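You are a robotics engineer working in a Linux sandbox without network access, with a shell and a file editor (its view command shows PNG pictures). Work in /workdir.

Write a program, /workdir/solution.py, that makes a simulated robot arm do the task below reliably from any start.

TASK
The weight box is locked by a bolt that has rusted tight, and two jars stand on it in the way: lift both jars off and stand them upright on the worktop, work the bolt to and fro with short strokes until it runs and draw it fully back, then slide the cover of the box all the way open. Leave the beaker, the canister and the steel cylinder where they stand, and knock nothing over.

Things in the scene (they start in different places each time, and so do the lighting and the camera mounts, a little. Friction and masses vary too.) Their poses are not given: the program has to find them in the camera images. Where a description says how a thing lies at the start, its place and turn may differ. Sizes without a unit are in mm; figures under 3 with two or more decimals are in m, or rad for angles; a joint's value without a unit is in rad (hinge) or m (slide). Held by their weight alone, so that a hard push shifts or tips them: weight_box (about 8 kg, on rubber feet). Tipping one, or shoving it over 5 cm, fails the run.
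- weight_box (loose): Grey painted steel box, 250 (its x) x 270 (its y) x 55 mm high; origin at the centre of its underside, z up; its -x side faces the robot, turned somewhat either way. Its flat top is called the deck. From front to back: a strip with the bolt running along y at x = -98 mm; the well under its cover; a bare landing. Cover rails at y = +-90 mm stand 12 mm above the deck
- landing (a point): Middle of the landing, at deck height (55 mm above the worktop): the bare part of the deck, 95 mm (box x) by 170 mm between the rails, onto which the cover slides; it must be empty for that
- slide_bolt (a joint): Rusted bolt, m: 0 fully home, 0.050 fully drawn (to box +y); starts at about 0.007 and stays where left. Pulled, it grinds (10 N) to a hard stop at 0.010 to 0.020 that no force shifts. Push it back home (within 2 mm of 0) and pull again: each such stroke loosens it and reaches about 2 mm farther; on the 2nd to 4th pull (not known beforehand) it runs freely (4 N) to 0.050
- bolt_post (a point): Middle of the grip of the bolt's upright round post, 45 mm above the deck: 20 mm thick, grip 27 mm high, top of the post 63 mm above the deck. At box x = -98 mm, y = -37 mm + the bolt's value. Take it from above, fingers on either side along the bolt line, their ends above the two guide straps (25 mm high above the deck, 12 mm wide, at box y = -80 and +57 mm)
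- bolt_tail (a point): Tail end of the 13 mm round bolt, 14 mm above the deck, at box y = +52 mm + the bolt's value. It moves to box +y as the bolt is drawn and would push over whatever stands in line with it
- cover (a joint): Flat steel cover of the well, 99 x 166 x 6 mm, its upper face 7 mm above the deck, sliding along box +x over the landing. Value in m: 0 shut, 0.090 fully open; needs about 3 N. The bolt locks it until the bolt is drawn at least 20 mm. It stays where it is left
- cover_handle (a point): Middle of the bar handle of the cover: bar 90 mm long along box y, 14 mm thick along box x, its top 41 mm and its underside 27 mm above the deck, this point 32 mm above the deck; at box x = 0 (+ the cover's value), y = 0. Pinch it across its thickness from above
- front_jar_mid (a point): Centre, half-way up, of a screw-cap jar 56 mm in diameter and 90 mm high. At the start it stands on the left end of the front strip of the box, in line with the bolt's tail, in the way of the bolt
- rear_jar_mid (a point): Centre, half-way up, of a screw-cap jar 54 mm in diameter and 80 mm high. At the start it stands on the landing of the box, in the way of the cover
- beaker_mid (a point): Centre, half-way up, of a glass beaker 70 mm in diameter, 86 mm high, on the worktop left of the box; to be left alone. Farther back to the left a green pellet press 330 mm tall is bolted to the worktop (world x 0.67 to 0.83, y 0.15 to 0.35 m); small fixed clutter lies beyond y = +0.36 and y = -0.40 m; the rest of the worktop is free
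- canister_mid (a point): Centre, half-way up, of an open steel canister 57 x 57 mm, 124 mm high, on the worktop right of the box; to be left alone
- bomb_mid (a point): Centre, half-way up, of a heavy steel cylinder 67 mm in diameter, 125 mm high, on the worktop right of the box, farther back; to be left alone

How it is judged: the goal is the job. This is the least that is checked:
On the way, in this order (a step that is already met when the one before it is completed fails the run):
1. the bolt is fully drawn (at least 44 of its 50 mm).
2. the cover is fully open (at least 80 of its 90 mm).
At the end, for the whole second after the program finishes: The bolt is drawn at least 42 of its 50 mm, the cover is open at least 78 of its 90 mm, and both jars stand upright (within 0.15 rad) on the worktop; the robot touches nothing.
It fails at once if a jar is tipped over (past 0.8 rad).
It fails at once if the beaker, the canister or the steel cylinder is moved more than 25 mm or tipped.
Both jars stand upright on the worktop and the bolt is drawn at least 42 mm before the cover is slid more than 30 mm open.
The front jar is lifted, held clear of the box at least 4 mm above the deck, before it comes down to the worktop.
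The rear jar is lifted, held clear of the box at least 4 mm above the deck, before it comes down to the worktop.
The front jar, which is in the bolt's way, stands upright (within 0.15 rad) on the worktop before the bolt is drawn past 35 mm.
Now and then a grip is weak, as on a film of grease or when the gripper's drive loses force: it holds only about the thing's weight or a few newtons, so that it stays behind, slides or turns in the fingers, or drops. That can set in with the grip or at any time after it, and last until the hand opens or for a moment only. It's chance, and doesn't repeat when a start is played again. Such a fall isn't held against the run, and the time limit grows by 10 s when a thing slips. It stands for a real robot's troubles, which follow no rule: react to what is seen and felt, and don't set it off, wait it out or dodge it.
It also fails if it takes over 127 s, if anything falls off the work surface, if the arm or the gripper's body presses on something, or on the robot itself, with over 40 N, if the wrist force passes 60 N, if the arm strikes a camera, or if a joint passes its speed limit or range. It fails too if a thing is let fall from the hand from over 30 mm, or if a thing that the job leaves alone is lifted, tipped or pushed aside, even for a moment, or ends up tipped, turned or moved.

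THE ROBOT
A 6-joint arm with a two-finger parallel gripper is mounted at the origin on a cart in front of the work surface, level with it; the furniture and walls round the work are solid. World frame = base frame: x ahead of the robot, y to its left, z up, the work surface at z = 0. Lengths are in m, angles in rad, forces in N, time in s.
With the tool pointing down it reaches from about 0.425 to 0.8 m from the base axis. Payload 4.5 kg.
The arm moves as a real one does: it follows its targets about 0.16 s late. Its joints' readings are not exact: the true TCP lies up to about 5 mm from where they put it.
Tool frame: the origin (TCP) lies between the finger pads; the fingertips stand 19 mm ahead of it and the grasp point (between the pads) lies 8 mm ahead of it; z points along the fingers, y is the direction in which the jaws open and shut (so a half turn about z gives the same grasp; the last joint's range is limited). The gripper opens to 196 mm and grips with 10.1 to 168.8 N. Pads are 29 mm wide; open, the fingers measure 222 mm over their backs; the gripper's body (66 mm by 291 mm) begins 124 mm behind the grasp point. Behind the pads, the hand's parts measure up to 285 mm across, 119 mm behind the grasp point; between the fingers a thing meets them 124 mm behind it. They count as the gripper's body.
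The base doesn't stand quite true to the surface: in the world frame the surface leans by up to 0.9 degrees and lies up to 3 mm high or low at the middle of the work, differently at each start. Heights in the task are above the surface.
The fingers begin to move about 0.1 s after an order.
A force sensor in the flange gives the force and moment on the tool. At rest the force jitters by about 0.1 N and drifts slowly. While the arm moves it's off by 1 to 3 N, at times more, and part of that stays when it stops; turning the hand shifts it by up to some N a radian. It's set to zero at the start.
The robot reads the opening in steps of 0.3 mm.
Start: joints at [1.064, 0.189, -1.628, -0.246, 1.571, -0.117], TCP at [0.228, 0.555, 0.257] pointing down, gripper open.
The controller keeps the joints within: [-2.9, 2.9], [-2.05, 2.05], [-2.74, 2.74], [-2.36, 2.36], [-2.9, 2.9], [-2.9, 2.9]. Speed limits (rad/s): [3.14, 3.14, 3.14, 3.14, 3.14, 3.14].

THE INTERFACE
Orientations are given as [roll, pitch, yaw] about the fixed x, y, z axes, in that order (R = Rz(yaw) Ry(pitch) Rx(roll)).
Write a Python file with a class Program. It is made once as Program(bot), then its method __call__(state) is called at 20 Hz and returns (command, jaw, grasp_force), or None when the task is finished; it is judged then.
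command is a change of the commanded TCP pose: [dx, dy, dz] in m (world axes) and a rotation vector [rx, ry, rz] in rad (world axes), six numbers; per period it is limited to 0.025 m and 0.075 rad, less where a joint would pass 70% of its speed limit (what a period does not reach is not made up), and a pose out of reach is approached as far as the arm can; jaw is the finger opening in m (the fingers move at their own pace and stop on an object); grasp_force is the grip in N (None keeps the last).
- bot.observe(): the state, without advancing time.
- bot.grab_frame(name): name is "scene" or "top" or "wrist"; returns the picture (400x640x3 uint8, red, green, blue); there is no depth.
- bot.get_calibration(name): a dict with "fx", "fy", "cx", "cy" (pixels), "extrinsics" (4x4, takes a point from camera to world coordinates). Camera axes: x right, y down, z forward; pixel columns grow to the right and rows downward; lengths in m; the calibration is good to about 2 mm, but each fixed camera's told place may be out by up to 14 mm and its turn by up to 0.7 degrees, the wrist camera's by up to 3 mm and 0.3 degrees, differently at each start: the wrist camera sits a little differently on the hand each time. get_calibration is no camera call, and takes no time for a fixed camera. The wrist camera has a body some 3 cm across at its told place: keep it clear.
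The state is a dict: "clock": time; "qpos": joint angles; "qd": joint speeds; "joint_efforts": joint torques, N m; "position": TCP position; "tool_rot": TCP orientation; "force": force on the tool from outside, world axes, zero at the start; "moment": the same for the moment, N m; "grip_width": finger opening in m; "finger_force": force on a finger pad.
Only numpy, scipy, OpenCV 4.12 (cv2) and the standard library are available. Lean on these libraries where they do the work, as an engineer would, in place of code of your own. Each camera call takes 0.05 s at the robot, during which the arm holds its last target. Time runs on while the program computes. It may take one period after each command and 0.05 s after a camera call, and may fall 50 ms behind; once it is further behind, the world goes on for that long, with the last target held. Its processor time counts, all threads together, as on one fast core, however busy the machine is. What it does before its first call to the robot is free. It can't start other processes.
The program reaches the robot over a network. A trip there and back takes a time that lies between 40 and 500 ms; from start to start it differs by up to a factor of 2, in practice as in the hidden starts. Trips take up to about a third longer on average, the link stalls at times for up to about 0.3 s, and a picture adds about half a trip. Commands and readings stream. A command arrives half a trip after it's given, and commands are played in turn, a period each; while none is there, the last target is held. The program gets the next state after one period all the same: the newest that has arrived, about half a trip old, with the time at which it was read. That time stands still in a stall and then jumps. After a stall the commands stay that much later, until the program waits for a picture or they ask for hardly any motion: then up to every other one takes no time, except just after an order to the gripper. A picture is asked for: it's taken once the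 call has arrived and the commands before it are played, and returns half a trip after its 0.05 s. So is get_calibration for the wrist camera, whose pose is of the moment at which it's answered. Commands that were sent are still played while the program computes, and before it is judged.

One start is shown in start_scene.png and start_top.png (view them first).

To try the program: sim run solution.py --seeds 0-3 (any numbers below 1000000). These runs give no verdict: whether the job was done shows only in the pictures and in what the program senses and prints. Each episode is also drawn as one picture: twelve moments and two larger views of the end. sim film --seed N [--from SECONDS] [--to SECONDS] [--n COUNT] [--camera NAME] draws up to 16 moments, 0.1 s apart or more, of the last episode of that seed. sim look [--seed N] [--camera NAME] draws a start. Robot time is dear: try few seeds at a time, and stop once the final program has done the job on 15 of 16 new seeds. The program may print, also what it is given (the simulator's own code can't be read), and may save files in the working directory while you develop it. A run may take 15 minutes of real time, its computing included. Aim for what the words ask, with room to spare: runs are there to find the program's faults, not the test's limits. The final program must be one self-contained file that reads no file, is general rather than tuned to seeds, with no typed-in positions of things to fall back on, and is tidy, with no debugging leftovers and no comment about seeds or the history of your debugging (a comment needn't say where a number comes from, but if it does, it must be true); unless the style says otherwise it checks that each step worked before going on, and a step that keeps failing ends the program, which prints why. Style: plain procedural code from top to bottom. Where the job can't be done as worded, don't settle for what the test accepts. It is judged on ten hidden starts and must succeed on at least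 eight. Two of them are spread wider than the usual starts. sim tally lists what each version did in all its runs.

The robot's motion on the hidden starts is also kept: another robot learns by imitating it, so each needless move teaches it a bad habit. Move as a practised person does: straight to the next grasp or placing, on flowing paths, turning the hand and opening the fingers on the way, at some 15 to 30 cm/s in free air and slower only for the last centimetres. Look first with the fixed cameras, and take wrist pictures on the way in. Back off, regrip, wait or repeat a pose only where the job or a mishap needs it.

View /workdir/start_scene.png

View /workdir/start_top.png

```bash
cd /workdir; ls -la; sim --help; sim run --help; sim look --help; sim film --help; nproc; python3 -c "import cv2, scipy, numpy; print(cv2.__version__, scipy.__version__, numpy.__version__)"; python3 -c "import matplotlib"
```

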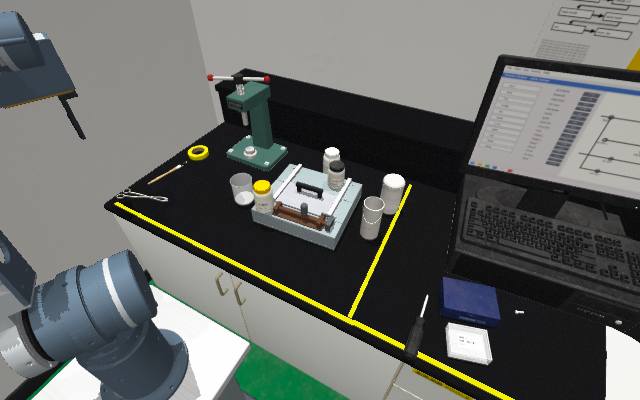

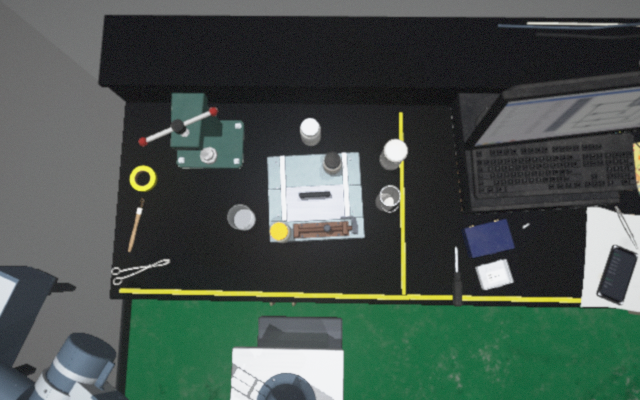

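```text
total 788
drwxr-xr-x  3 agent agent   4096 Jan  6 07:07 .
drwxr-xr-x 23 root  root    4096 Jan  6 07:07 ..
drwxr-xr-x  2 agent agent   4096 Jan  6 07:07 pics
-rw-r--r--  1 agent agent 378035 Jan  1  1970 start_scene.png
-rw-r--r--  1 agent agent 410477 Jan  1  1970 start_top.png
usage: sim [-h] {run,look,film,tally} ...

positional arguments:
  {run,look,film,tally}

options:
  -h, --help            show this help message and exit
usage: sim run [-h] [--seeds SEEDS] [--film] program

positional arguments:
  program

options:
  -h, --help     show this help message and exit
  --seeds SEEDS
  --film
usage: sim look [-h] [--seed SEED] [--camera CAMERA]

options:
  -h, --help       show this help message and exit
  --seed SEED
  --camera CAMERA
usage: sim film [-h] [--seed SEED] [--from START] [--to STOP] [--n N]
                [--camera CAMERA]

options:
  -h, --help       show this help message and exit
  --seed SEED
  --from START
  --to STOP
  --n N
  --camera CAMERA
4
4.12.0 1.16.1 2.3.5
Traceback (most recent call last):
  File "<string>", line 1, in <module>
    import matplotlib
ModuleNotFoundError: No module named 'matplotlib'
```

```bash
cd /workdir; cat > probe.py <<'E'
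import numpy as np, cv2, pickle, time, os
class Program:
    def __init__(s, bot):
        s.bot=bot
        d={}
        d['s0']=bot.observe()
        for n in ['scene','top','wrist']:
            d[n]=bot.grab_frame(n); print(bot.observe()['clock'])
            d[n+'_c']=bot.get_calibration(n); print(bot.observe()['clock'])
        k=len(os.listdir('data'))
        pickle.dump(d,open(f'data/p{k}.pkl','wb'))
        np.set_printoptions(precision=4,suppress=True)
        if k==0: print({k:v for k,v in d.items() if k not in ('scene','top','wrist')})
    def __call__(s, st):
        return None
E
mkdir -p data; time sim run probe.py --seeds 0-0; ls data pics; sim look --seed 1 --camera top
```

```text
seed 0: ran (3.01 s)
  peaks (forces smoothed over 0.04 s; joint_speed as a share of its limit): {'wrist_N': 0.06, 'joint_speed': 0.0}
  printed:
    0.3333
    0.3333
    0.8083
    0.8083
    1.2833
    1.5667
    {'s0': {'clock': 0.0, 'qpos': array([ 1.064 ,  0.1889, -1.6287, -0.2456,  1.5708, -0.117 ]), 'qd': array([ 0.0004, -0.0009, -0.001 , -0.0006, -0.0006, -0.0001]), 'joint_efforts': array([ -0.0958, -43.0478,  29.2366,  -8.234 ,  -0.0287,   0.0113]), 'position': array([0.2278, 0.5546, 0.257 ]), 'tool_rot': array([-3.1414,  0.0012,  1.181 ]), 'force': array([0., 0., 0.]), 'moment': array([-0.    , -0.0006,  0.0003]), 'finger_force': 0.0, 'grip_width': 0.196552}, 'scene_c': {'fx': 320.3689180818774, 'fy': 320.3689180818774, 'cx': 316.48445368129904, 'cy': 192.6046859132851, 'extrinsics': array([[ 0.4513, -0.6036,  0.6573, -0.0561],
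           [-0.8915, -0.2726,  0.3618, -0.4548],
           [-0.0392, -0.7493, -0.6611,  0.7209],
           [ 0.    ,  0.    ,  0.    ,  1.    ]])}, 'top_c': {'fx': 464.5854230428473, 'fy': 464.5854230428473, 'cx': 316.90390695063365, 'cy': 197.09272510906712, 'extrinsics': array([[-0.0031, -0.99  ,  0.1408,  0.4177],
           [-1.    ,  0.004 ,  0.0064, -0.0839],
           [-0.0069, -0.1408, -0.99  ,  1.3939],
           [ 0.    ,  0.    ,  0.    ,  1.    ]])}, 'wrist_c': {'fx': 280.6594194766649, 'fy': 280.6594194766649, 'cx': 316.89982485024655, 'cy': 198.43250047244248, 'extrinsics': array([[ 0.9252, -0.3698, -0.0853,  0.274 ],
           [-0.3795, -0.9017, -0.2072,  0.6225],
           [-0.0003,  0.2241, -0.9746,  0.4817],
           [ 0.    ,  0.    ,  0.    ,  1.    ]])}}
1 run
data:
p0.pkl

pics:
picture: /workdir/pics/look_1.png

real	0m9.388s
user	0m0.040s
sys	0m0.008s
```

```bash
cd /workdir; sim run probe.py --seeds 1-11 | grep -v '^ *\[' | cut -c1-100 | head -40; cat > v.py <<'E'
import pickle,cv2,numpy as np
def proj(c,P):
    T=np.linalg.inv(c['extrinsics']);p=P@T[:3,:3].T+T[:3,3]
    return np.stack([c['fx']*p[...,0]/p[...,2]+c['cx'],c['fy']*p[...,1]/p[...,2]+c['cy']],-1)
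ims=[];im2=[]
for k in range(12):
    d=pickle.load(open(f'data/p{k}.pkl','rb'))
    X,Y=np.meshgrid(np.arange(0.95,0.33,-0.0015),np.arange(0.35,-0.4,-0.0015),indexing='ij')
    uv=proj(d['top_c'],np.stack([X,Y,X*0+0.055],-1)).astype('f')
    ims.append(cv2.remap(d['top'],uv[...,0],uv[...,1],cv2.INTER_CUBIC)[...,::-1])
    im2.append(cv2.resize(d['scene'][110:290,190:440,::-1],None,fx=2,fy=2,interpolation=cv2.INTER_CUBIC))
    print(d['top_c']['extrinsics'][:3,3],d['scene_c']['extrinsics'][:3,3],d['s0']['position'],d['top_c']['fx'],d['wrist_c']['fx'])
cv2.imwrite('a.png',np.vstack([np.hstack(ims[i:i+4]) for i in (0,4,8)]))
cv2.imwrite('b.png',np.vstack([np.hstack(im2[i:i+4]) for i in (0,4,8)]))
cv2.imwrite('c.png',d['wrist'][...,::-1])
E
python3 v.py
```

View /workdir/a.png

View /workdir/b.png

View /workdir/c.png

```text
seed 1: ran (3.36 s)
  peaks (forces smoothed over 0.04 s; joint_speed as a share of its limit): {'wrist_N': 0.03, 'joint
  printed:
    0.4
    0.4
    0.9667
    0.9667
    1.5333
    1.8833
seed 2: ran (2.52 s)
  peaks (forces smoothed over 0.04 s; joint_speed as a share of its limit): {'wrist_N': 0.03, 'joint
  printed:
    0.25
    0.25
    0.5917
    0.5917
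    0.9333
    1.125
seed 3: ran (2.56 s)
  peaks (forces smoothed over 0.04 s; joint_speed as a share of its limit): {'wrist_N': 0.03, 'joint
  printed:
    0.25
    0.25
    0.6083
    0.6083
    0.9583
    1.1583
seed 4: ran (3.26 s)
  peaks (forces smoothed over 0.04 s; joint_speed as a share of its limit): {'wrist_N': 0.03, 'joint
  printed:
    0.3833
    0.3833
    0.925
    0.925
    1.4583
    1.8
seed 5: ran (3.17 s)
  peaks (forces smoothed over 0.04 s; joint_speed as a share of its limit): {'wrist_N': 0.06, 'joint
  printed:
    0.3667
[ 0.41770444 -0.08391901  1.3939299 ] [-0.05611791 -0.4547808   0.72092084] [0.22779051 0.55464686 0.25696372] 464.5854230428473 280.6594194766649
[ 0.39385161 -0.09731479  1.40617865] [-0.06209067 -0.43222845  0.71313803] [0.22777516 0.55464521 0.25694597] 464.5854230428473 280.6594194766649
[ 0.42437823 -0.07881812  1.38228602] [-0.02773184 -0.42743774  0.72395787] [0.22777596 0.55464759 0.25694612] 464.5854230428473 280.6594194766649
[ 0.39676907 -0.10605512  1.41689744] [-0.06543485 -0.45008324  0.71572605] [0.22777278 0.5546479  0.25671107] 464.5854230428473 280.6594194766649
[ 0.42316977 -0.07926831  1.37784833] [-0.03912603 -0.41875091  0.75432337] [0.22777232 0.55464393 0.25694362] 464.5854230428473 280.6594194766649
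[ 0.40735516 -0.10458947  1.41675808] [-0.02867308 -0.41609635  0.75350019] [0.22778872 0.55463856 0.25672055] 464.5854230428473 280.6594194766649
[ 0.38837859 -0.10228603  1.40489045] [-0.04538951 -0.42526655  0.71407592] [0.22791489 0.55490415 0.25736477] 464.5854230428473 280.6594194766649
[ 0.39402128 -0.07978152  1.40622576] [-0.06272142 -0.42358241  0.73947523] [0.2277676  0.55463541 0.25693427] 464.5854230428473 280.6594194766649
[ 0.39683729 -0.09205465  1.37923709] [-0.07736636 -0.44412017  0.70550697] [0.22778792 0.55464733 0.25671068] 464.5854230428473 280.6594194766649
[ 0.41562374 -0.10071107  1.41561   ] [-0.06222528 -0.42444561  0.72415654] [0.2279085  0.55489058 0.25733   ] 464.5854230428473 280.6594194766649
[ 0.40485851 -0.07695112  1.40919843] [-0.05739129 -0.40836635  0.72538944] [0.22777119 0.55464585 0.25696208] 464.5854230428473 280.6594194766649
[ 0.37649072 -0.07902696  1.37753069] [-0.07473169 -0.4192654   0.73098266] [0.22777068 0.55464881 0.25670948] 464.5854230428473 280.6594194766649
```

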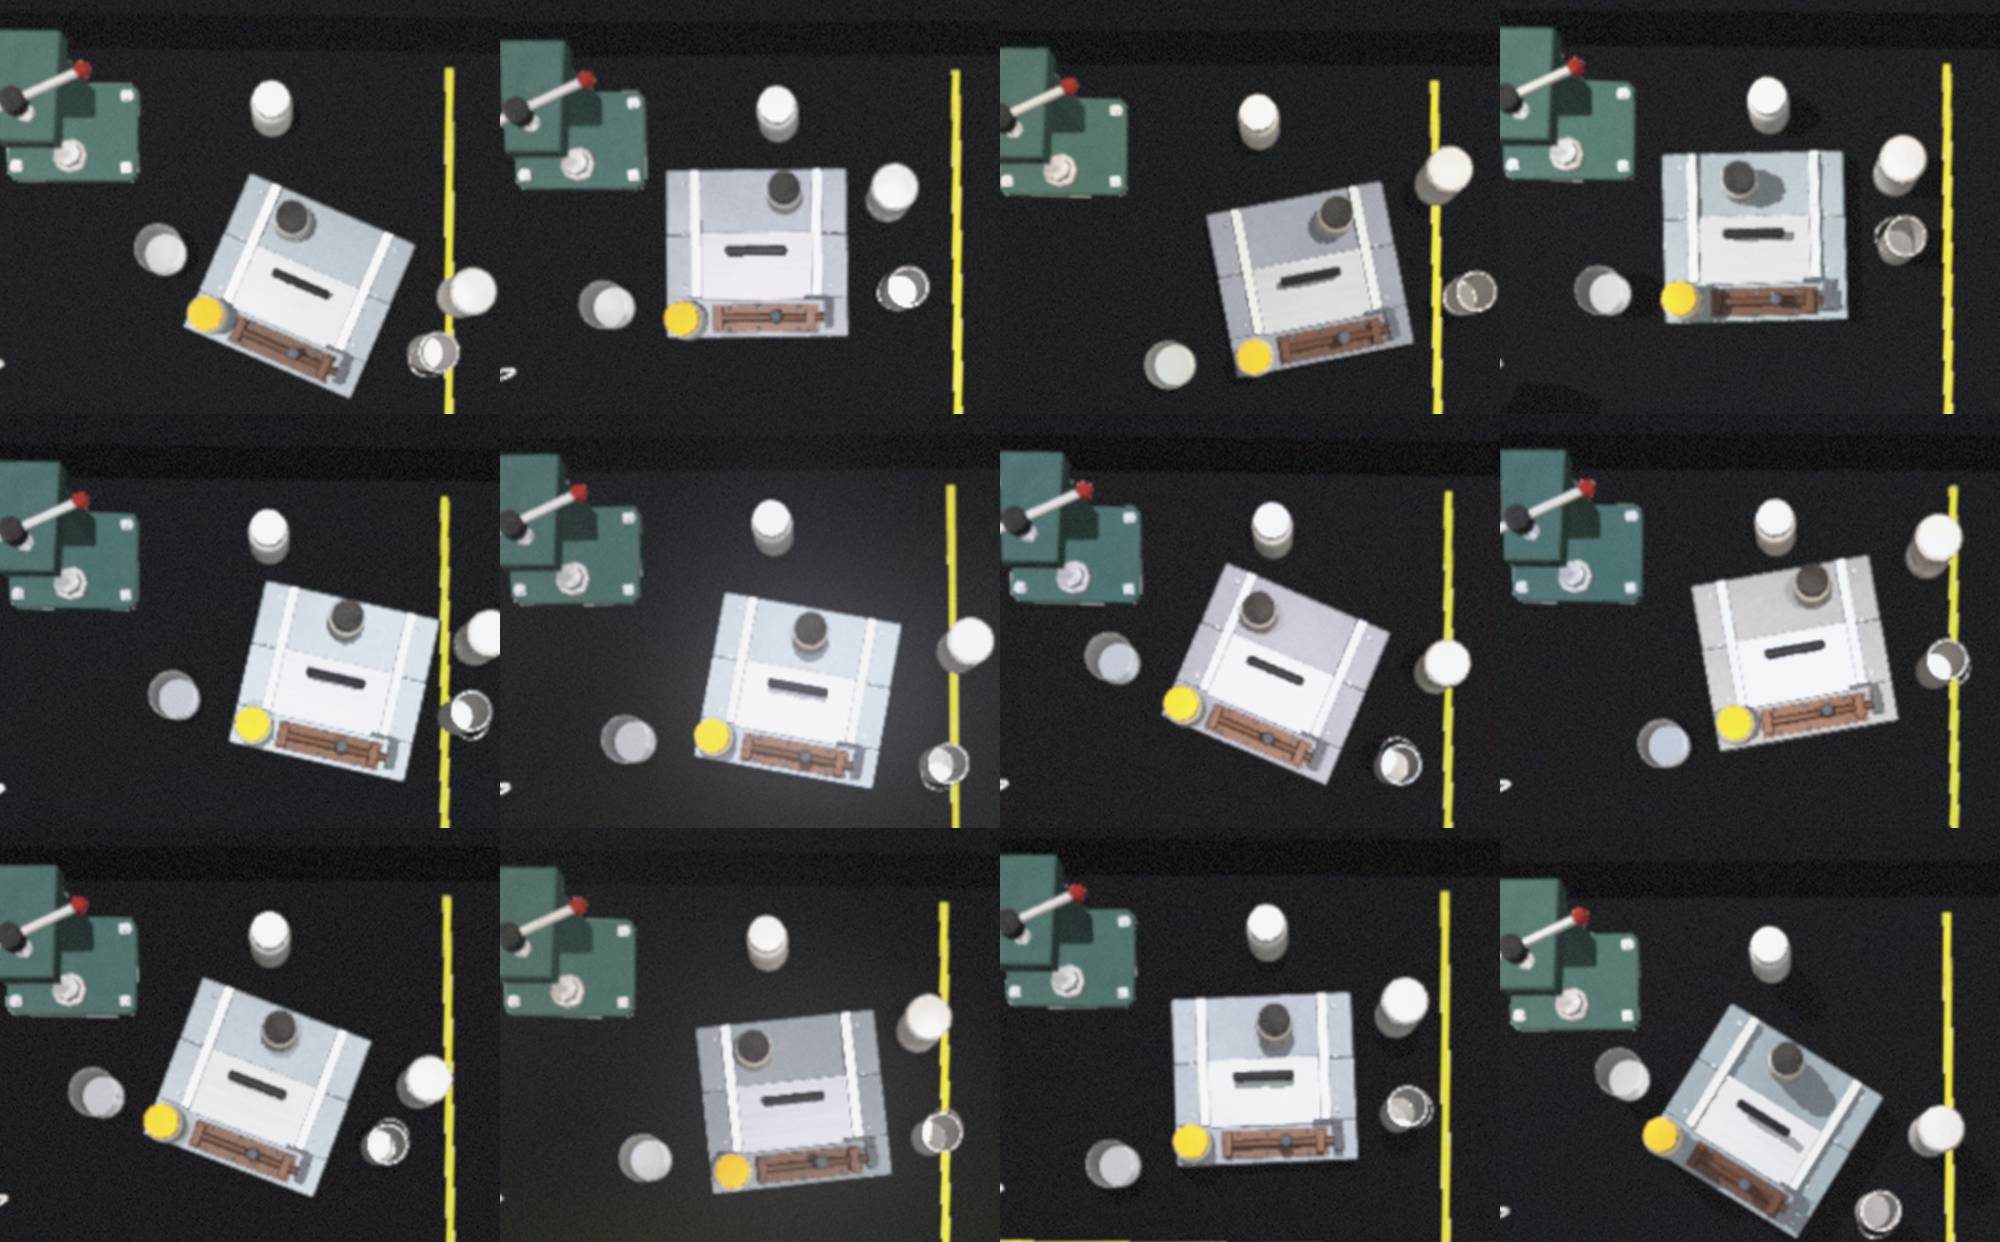

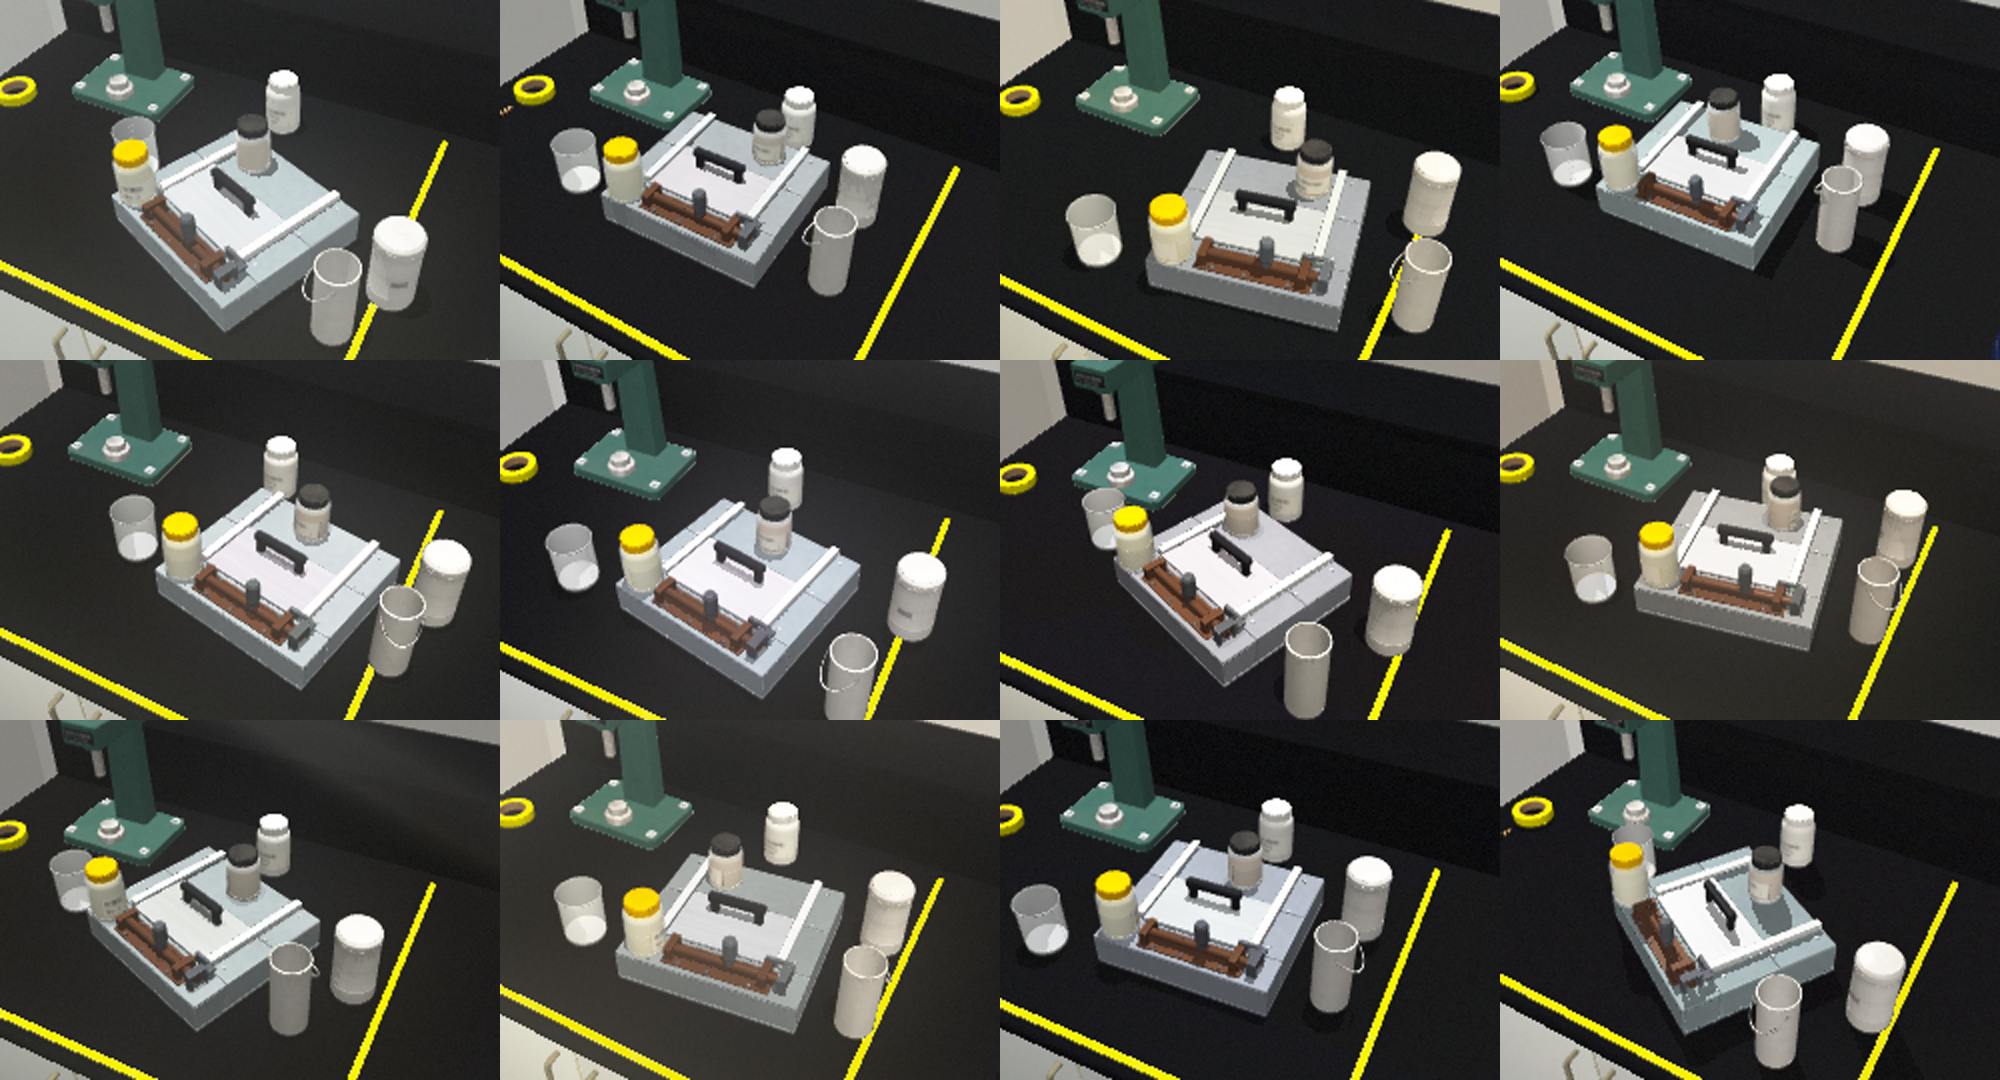

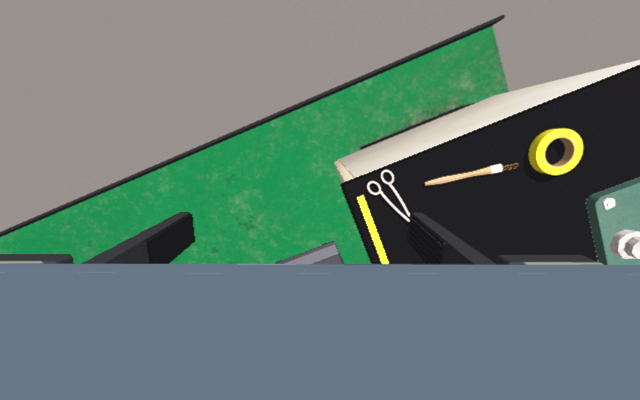

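```bash
cd /workdir; cat > v2.py <<'E'
import pickle,cv2,numpy as np
from scipy.spatial.transform import Rotation as R
np.set_printoptions(precision=4,suppress=True,linewidth=150)
from itertools import product
ims=[]
for k in range(12):
    d=pickle.load(open(f'data/p{k}.pkl','rb'))
    T=np.eye(4);T[:3,:3]=R.from_euler('xyz',d['s0']['tool_rot']).as_matrix();T[:3,3]=d['s0']['position']
    H=np.linalg.inv(T)@d['wrist_c']['extrinsics']
    print(H[:3,3],R.from_matrix(H[:3,:3]).as_euler('xyz',degrees=True),d['wrist_c']['cx'],d['wrist_c']['cy'])
    if k<6: ims.append(cv2.resize(d['wrist'][190:280,100:520,::-1],None,fx=3,fy=3,interpolation=cv2.INTER_NEAREST))
cv2.imwrite('c.png',np.vstack(ims))
def proj(c,P):
    T=np.linalg.inv(c['extrinsics']);p=P@T[:3,:3].T+T[:3,3]
    return np.stack([c['fx']*p[...,0]/p[...,2]+c['cx'],c['fy']*p[...,1]/p[...,2]+c['cy']],-1)
d=pickle.load(open(f'data/p1.pkl','rb'))
X,Y=np.meshgrid(np.arange(1.1,0.2,-0.001),np.arange(0.6,-0.7,-0.001),indexing='ij')
uv=proj(d['top_c'],np.stack([X,Y,X*0],-1)).astype('f')
im=cv2.remap(d['top'],uv[...,0],uv[...,1],cv2.INTER_CUBIC)[...,::-1].copy()
im=(255*(im/255)**0.6).astype('u1')
im[::100]=(0,0,255);im[:,::100]=(0,0,255)
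cv2.imwrite('a.png',im)
E
python3 v2.py
```

View /workdir/a.png

View /workdir/c.png

```text
[ 0.0801  0.017  -0.2248] [-12.8795  -0.0108  89.97  ] 316.89982485024655 198.43250047244248
[ 0.0801  0.017  -0.2248] [-12.8778  -0.0093  89.9694] 316.89982485024655 198.43250047244248
[ 0.0801  0.017  -0.2248] [-12.8784  -0.0105  89.9686] 316.89982485024655 198.43250047244248
[ 0.0801  0.017  -0.2248] [-12.8827  -0.0119  89.9691] 316.89982485024655 198.43250047244248
[ 0.0801  0.017  -0.2248] [-12.8774  -0.0102  89.9693] 316.89982485024655 198.43250047244248
[ 0.0801  0.017  -0.2247] [-12.8837  -0.0123  89.9672] 316.89982485024655 198.43250047244248
[ 0.0801  0.017  -0.2248] [-12.8791  -0.0102  89.9705] 316.89982485024655 198.43250047244248
[ 0.0801  0.017  -0.2248] [-12.8764  -0.0095  89.9679] 316.89982485024655 198.43250047244248
[ 0.0801  0.017  -0.2248] [-12.8839  -0.011   89.9693] 316.89982485024655 198.43250047244248
[ 0.0801  0.017  -0.2249] [-12.8744  -0.0096  89.9697] 316.89982485024655 198.43250047244248
[ 0.0801  0.017  -0.2248] [-12.8786  -0.0116  89.9695] 316.89982485024655 198.43250047244248
[ 0.0801  0.017  -0.2248] [-12.8838  -0.0107  89.9689] 316.89982485024655 198.43250047244248
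```

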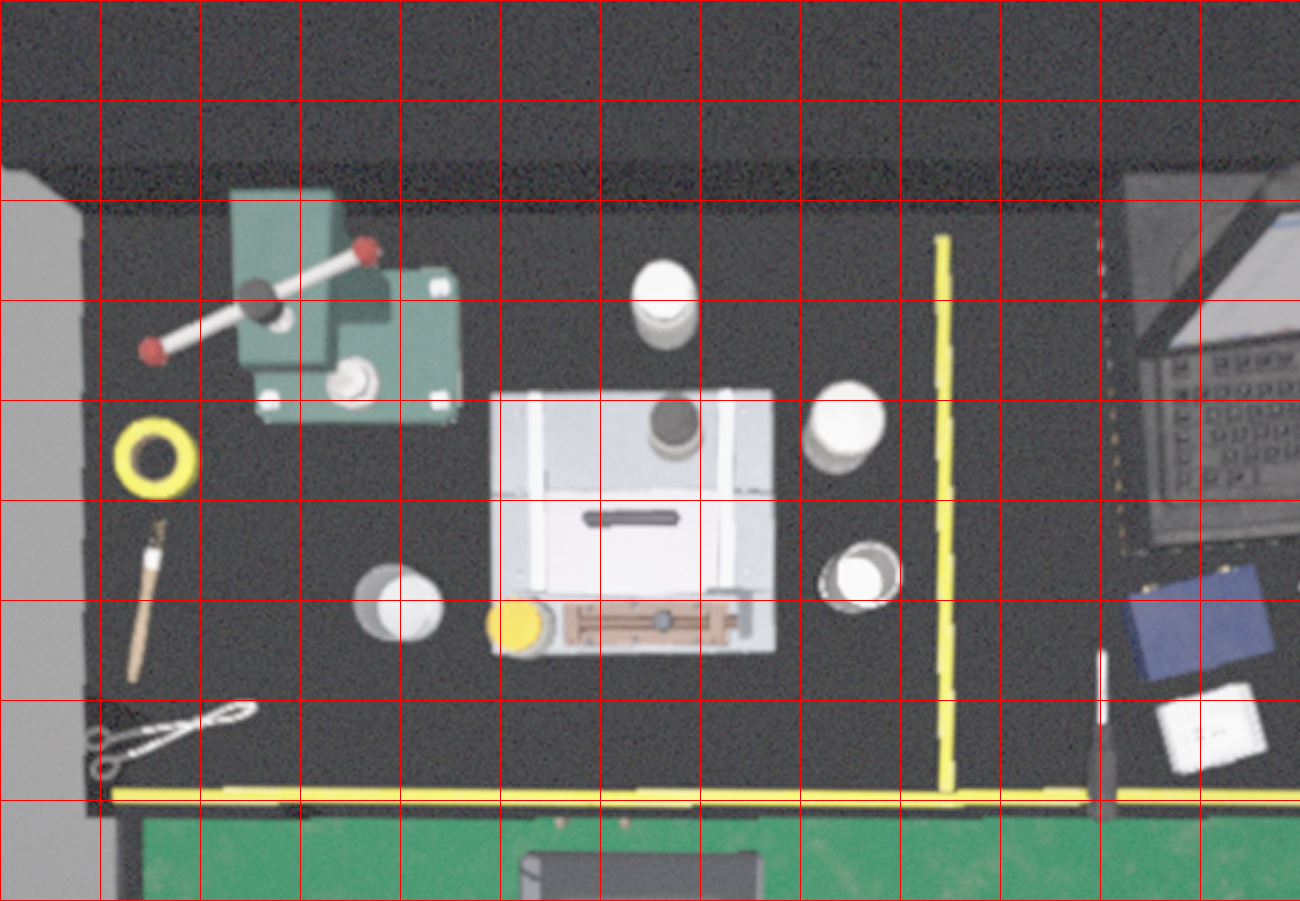

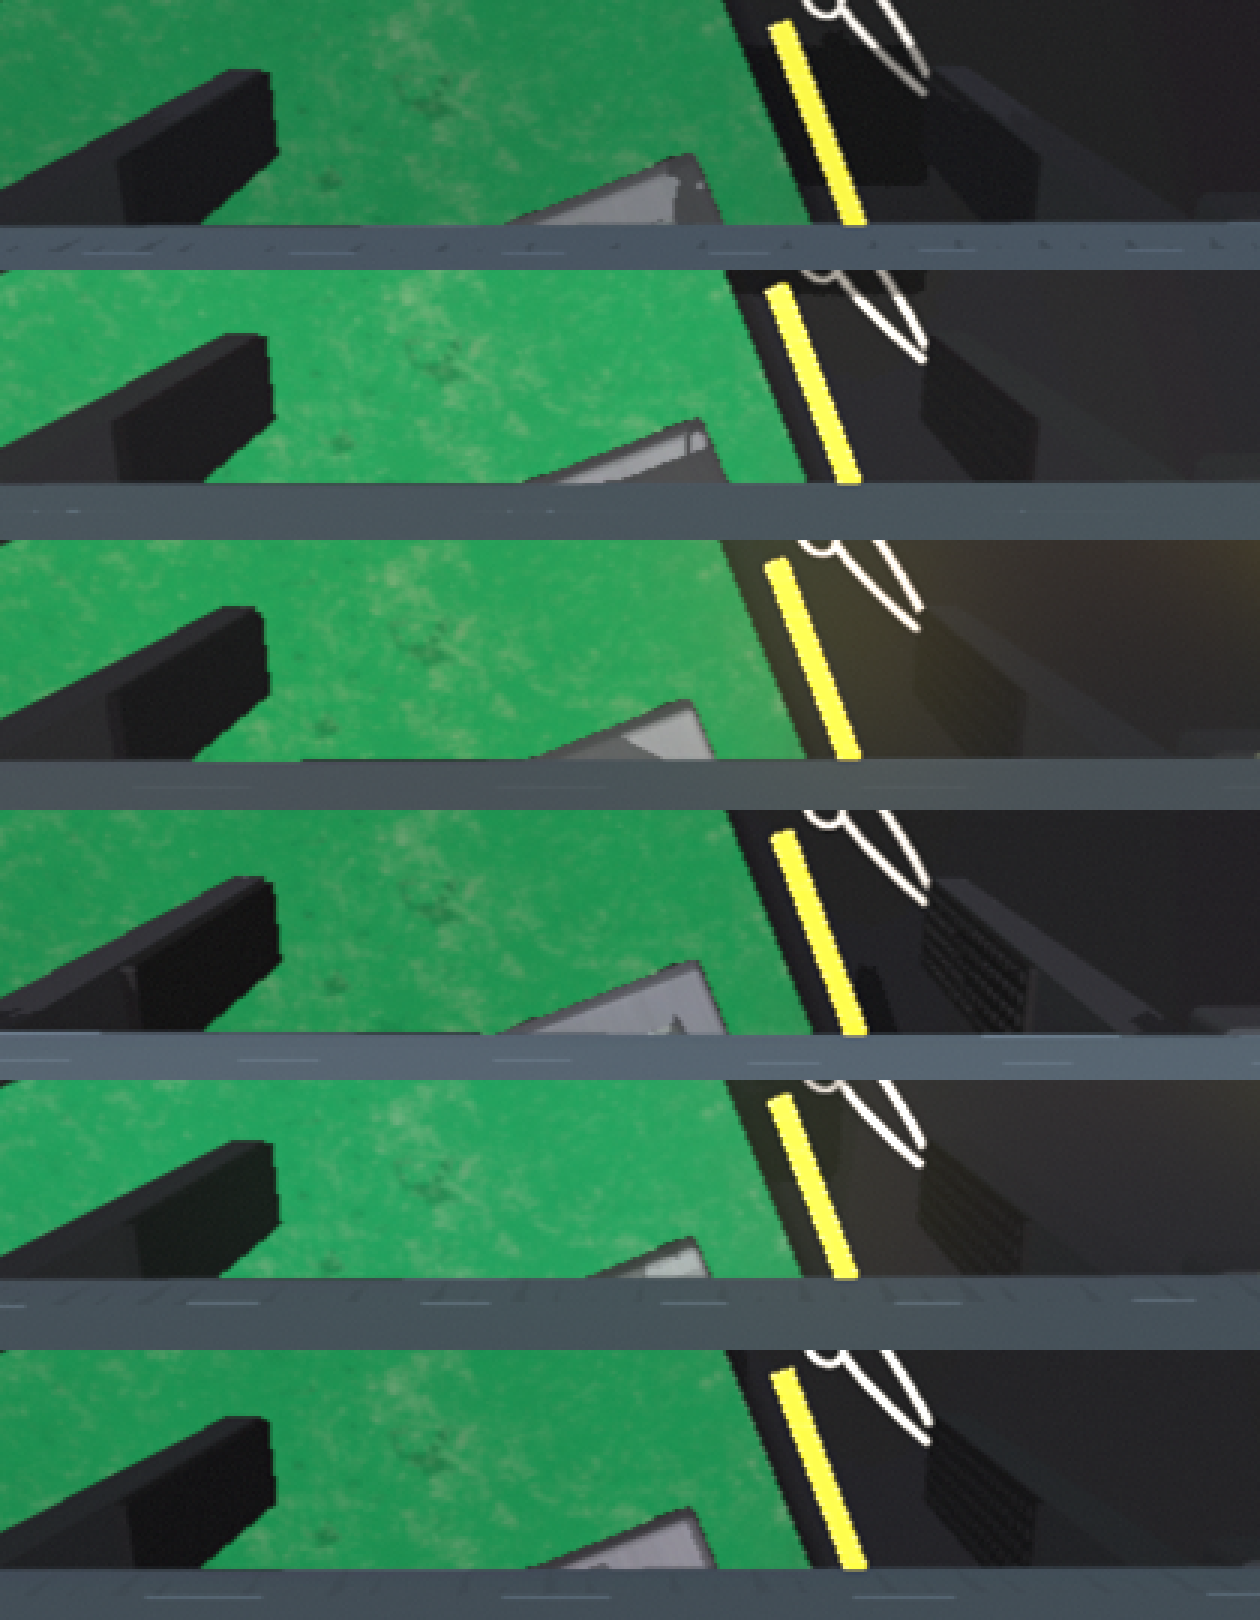

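```bash
cd /workdir; cat > core.py <<'E'
import cv2
import numpy as np
from scipy.ndimage import map_coordinates
from scipy.optimize import least_squares
from scipy.spatial.transform import Rotation
cv2.setNumThreads(1)
DT=0.05
DECK=0.055
HALF=np.array([0.125,0.135])
def unit(a): return np.array([np.cos(a),np.sin(a)])
def on_box(box,x,y):
    return box[:2]+np.multiply.outer(x,unit(box[2]))+np.multiply.outer(y,unit(box[2]+np.pi/2))
def project(cam,xy,z):
    T=cam['extrinsics']
    p=(np.concatenate([xy,np.zeros_like(xy[...,:1])+z],-1)-T[:3,3])@T[:3,:3]
    return p[...,:2]/p[...,2:]*[cam['fx'],cam['fy']]+[cam['cx'],cam['cy']]
def grid(x0,x1,y0,y1,step):
    return np.stack(np.meshgrid(np.arange(x0,x1,step),np.arange(y0,y1,step),indexing='ij'),-1)
def sample(view,xy,z):
    uv=project(view,xy,z).astype(np.float32)
    return cv2.remap(view['image'],uv,None,cv2.INTER_LINEAR).astype(np.float32)
def find_box(view):
    step=0.004
    xy=grid(0.2,0.95,-0.5,0.42,step)
    rgb=sample(view,xy,DECK)
    grey=rgb.mean(-1)
    bright=np.clip((rgb.min(-1)-70)/40,0,1)
    rust=np.clip((rgb[...,0]-rgb[...,1]-10)/20,0,1)*(rgb[...,0]<210)
    g=grid(-0.2,0.2+step/2,-0.2,0.2+step/2,step)
    best=(-9,None)
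    for yaw in np.radians(np.arange(-60,61,3)):
        x,y=g@unit(yaw),g@unit(yaw+np.pi/2)
        out=np.maximum(abs(x)-HALF[0],abs(y)-HALF[1])
        strip=(abs(x+0.098)<0.02)&(abs(y+0.012)<0.075)
        inside=(out<0)&(out>-0.03)&~strip; ring=(out>0)&(out<0.02)
        s=cv2.matchTemplate(bright,np.float32(inside/inside.sum()-ring/ring.sum()),cv2.TM_CCORR)
        s+=0.3*cv2.matchTemplate(rust,np.float32(strip/strip.sum()),cv2.TM_CCORR)
        i,j=np.unravel_index(s.argmax(),s.shape)
        if s[i,j]>best[0]: best=(s[i,j],np.r_[xy[i+len(g)//2,j+len(g)//2],yaw])
    return best
E
cat > t.py <<'E'
from core import *
import pickle,time
for k in range(12):
    d=pickle.load(open(f'data/p{k}.pkl','rb'))
    t=time.time();s,b=find_box(dict(d['top_c'],image=d['top']));print(k,s,b.round(3),round(time.time()-t,3),np.linalg.norm(on_box(b,-.098,-.037)).round(3),np.linalg.norm(on_box(b,-.098,.013)).round(3),np.linalg.norm(on_box(b,-.098,.1)).round(3))
E
python3 t.py
cat core.py > probe.py; cat >> probe.py <<'E'
import pickle,os
class Program:
    def __init__(s,bot):
        s.bot=bot; s.log=[]; s.pics=[]; s.g=s.run(); next(s.g)
    def __call__(s,st):
        s.st=st
        try: d=next(s.g)
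        except StopIteration:
            pickle.dump((s.log,s.pics),open(f'data/q{len(os.listdir("data"))}.pkl','wb')); return None
        s.log.append(dict(st,cmd=s.pose.copy(),jaw=s.jaw,tag=s.tag))
        return d,s.jaw,s.force
    def go(s,*legs,win=9):
        pts=[];p=s.pose
        for q,v in legs:
            q=np.array(q,float);n=max(1,int(np.ceil(max(np.linalg.norm((q-p)[:3])/v,abs(q[3]-p[3])/1.1)/DT)))
            pts+=[(q-p)/n]*n;p=q
        w=np.hanning(win+2)[1:-1];w/=w.sum()
        for d in np.stack([np.convolve(c,w) for c in np.array(pts).T],1):
            s.pose=s.pose+d
            yield np.r_[d[:3],0,0,d[3]]
    def wait(s,t):
        for i in range(round(t/DT)): yield np.zeros(6)
    def pic(s):
        im=s.bot.grab_frame('wrist');st=s.bot.observe()
        T=np.eye(4);T[:3,:3]=Rotation.from_euler('xyz',st['tool_rot']).as_matrix();T[:3,3]=st['position']
        s.pics.append(dict(s.wc,extrinsics=T@s.H,image=im,st=st,cmd=s.pose.copy(),tag=s.tag))
    def run(s):
        yield
        st=s.st;s.pose=np.r_[st['position'],st['tool_rot'][2]];s.jaw=0.196;s.force=20;s.tag='a'
        top=dict(s.bot.get_calibration('top'),image=s.bot.grab_frame('top'));s.pics.append(top)
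        s.wc=s.bot.get_calibration('wrist')
        T=np.eye(4);T[:3,:3]=Rotation.from_euler('xyz',st['tool_rot']).as_matrix();T[:3,3]=st['position']
        s.H=np.linalg.inv(T)@s.wc['extrinsics']
        _,b=find_box(top);print(b)
        s.jaw=0.09
        yield from s.go(([0.45,0.2,0.25,b[2]+np.pi/2],.3),([*on_box(b,-.098,.07),0.2,b[2]+np.pi/2],.25))
        s.pic();s.pic();s.pic()
        yield from s.go(([*on_box(b,.075,-.03),0.2,b[2]+np.pi/2],.25))
        s.pic();s.pic()
        s.jaw=0.05
        yield from s.go(([*on_box(b,-.098,-.03),0.2,b[2]],.25))
        s.pic();s.pic()
        yield from s.go(([*on_box(b,-.098,-.03),0.15,b[2]],.25))
        yield from s.wait(.3)
        s.pic()
        yield from s.go(([*on_box(b,0,0),0.17,b[2]+np.pi/2],.25))
        yield from s.wait(.3)
        s.pic()
        s.tag='reach'
        yield from s.go(([*on_box(b,0,0),0.19,b[2]+np.pi/2],.25),([0.42,0,0.19,0],.2),([0.40,0,0.17,0],.05),([0.37,0,0.17,0],.03))
        yield from s.wait(.6)
        print(s.st)
E
sim run probe.py --seeds 1; ls data
```

```text
0 1.0381306 [ 0.52  -0.1   -0.419] 0.074 0.426 0.438 0.472
1 1.0702939 [ 0.572 -0.036  0.   ] 0.071 0.48 0.475 0.478
2 1.0753891 [ 0.532 -0.116  0.209] 0.069 0.476 0.451 0.417
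3 1.0110399 [ 0.596 -0.032  0.   ] 0.07 0.503 0.498 0.503
4 1.1005921 [ 0.552 -0.152 -0.209] 0.068 0.479 0.474 0.478
5 1.0522542 [ 0.536 -0.096 -0.157] 0.091 0.449 0.446 0.455
6 1.137054 [ 0.56  -0.064 -0.419] 0.071 0.459 0.476 0.516
7 1.0965717 [ 0.592 -0.092  0.157] 0.108 0.521 0.502 0.48
8 1.0727956 [ 0.56  -0.036 -0.367] 0.081 0.457 0.473 0.513
9 1.0674442 [ 0.54  -0.088  0.105] 0.061 0.466 0.449 0.432
10 1.0777774 [ 0.576 -0.044  0.052] 0.081 0.488 0.479 0.476
11 1.0049138 [ 0.512 -0.044 -0.576] 0.084 0.41 0.437 0.493
seed 1: ran (20.98 s)
  peaks (forces smoothed over 0.04 s; joint_speed as a share of its limit): {'wrist_N': 2.34, 'joint_speed': 0.38}
  printed:
    [ 0.532      -0.116       0.20943951]
    {'clock': 19.3333, 'qpos': array([-0.18944014, -0.37333176, -2.42430149, -0.48018726,  1.57080426,
           -0.18943793]), 'qd': array([ 1.53179797e-03, -2.37593718e-03, -1.41486684e-03,  6.97146966e-04,
           -2.69308058e-05, -5.79643412e-04]), 'joint_efforts': array([ -2.32433252, -15.94675617,  25.8398484 ,  -7.40864222,
            -0.0673048 ,  -0.30635354]), 'position': array([3.70248102e-01, 3.47506253e-04, 1.70547990e-01]), 'tool_rot': array([-3.14158747e+00, -1.50965048e-05, -2.20573027e-06]), 'force': array([-4.39574079, -0.48102708,  0.16055545]), 'moment': array([ 0.02204774,  0.02466295, -0.02912684]), 'finger_force': 0.0, 'grip_width': 0.050071000000000004}
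seed 1 drawn, picture: /workdir/pics/film_13_1.png
1 run
p0.pkl
p1.pkl
p10.pkl
p11.pkl
p2.pkl
p3.pkl
p4.pkl
p5.pkl
p6.pkl
p7.pkl
p8.pkl
p9.pkl
q12.pkl
```

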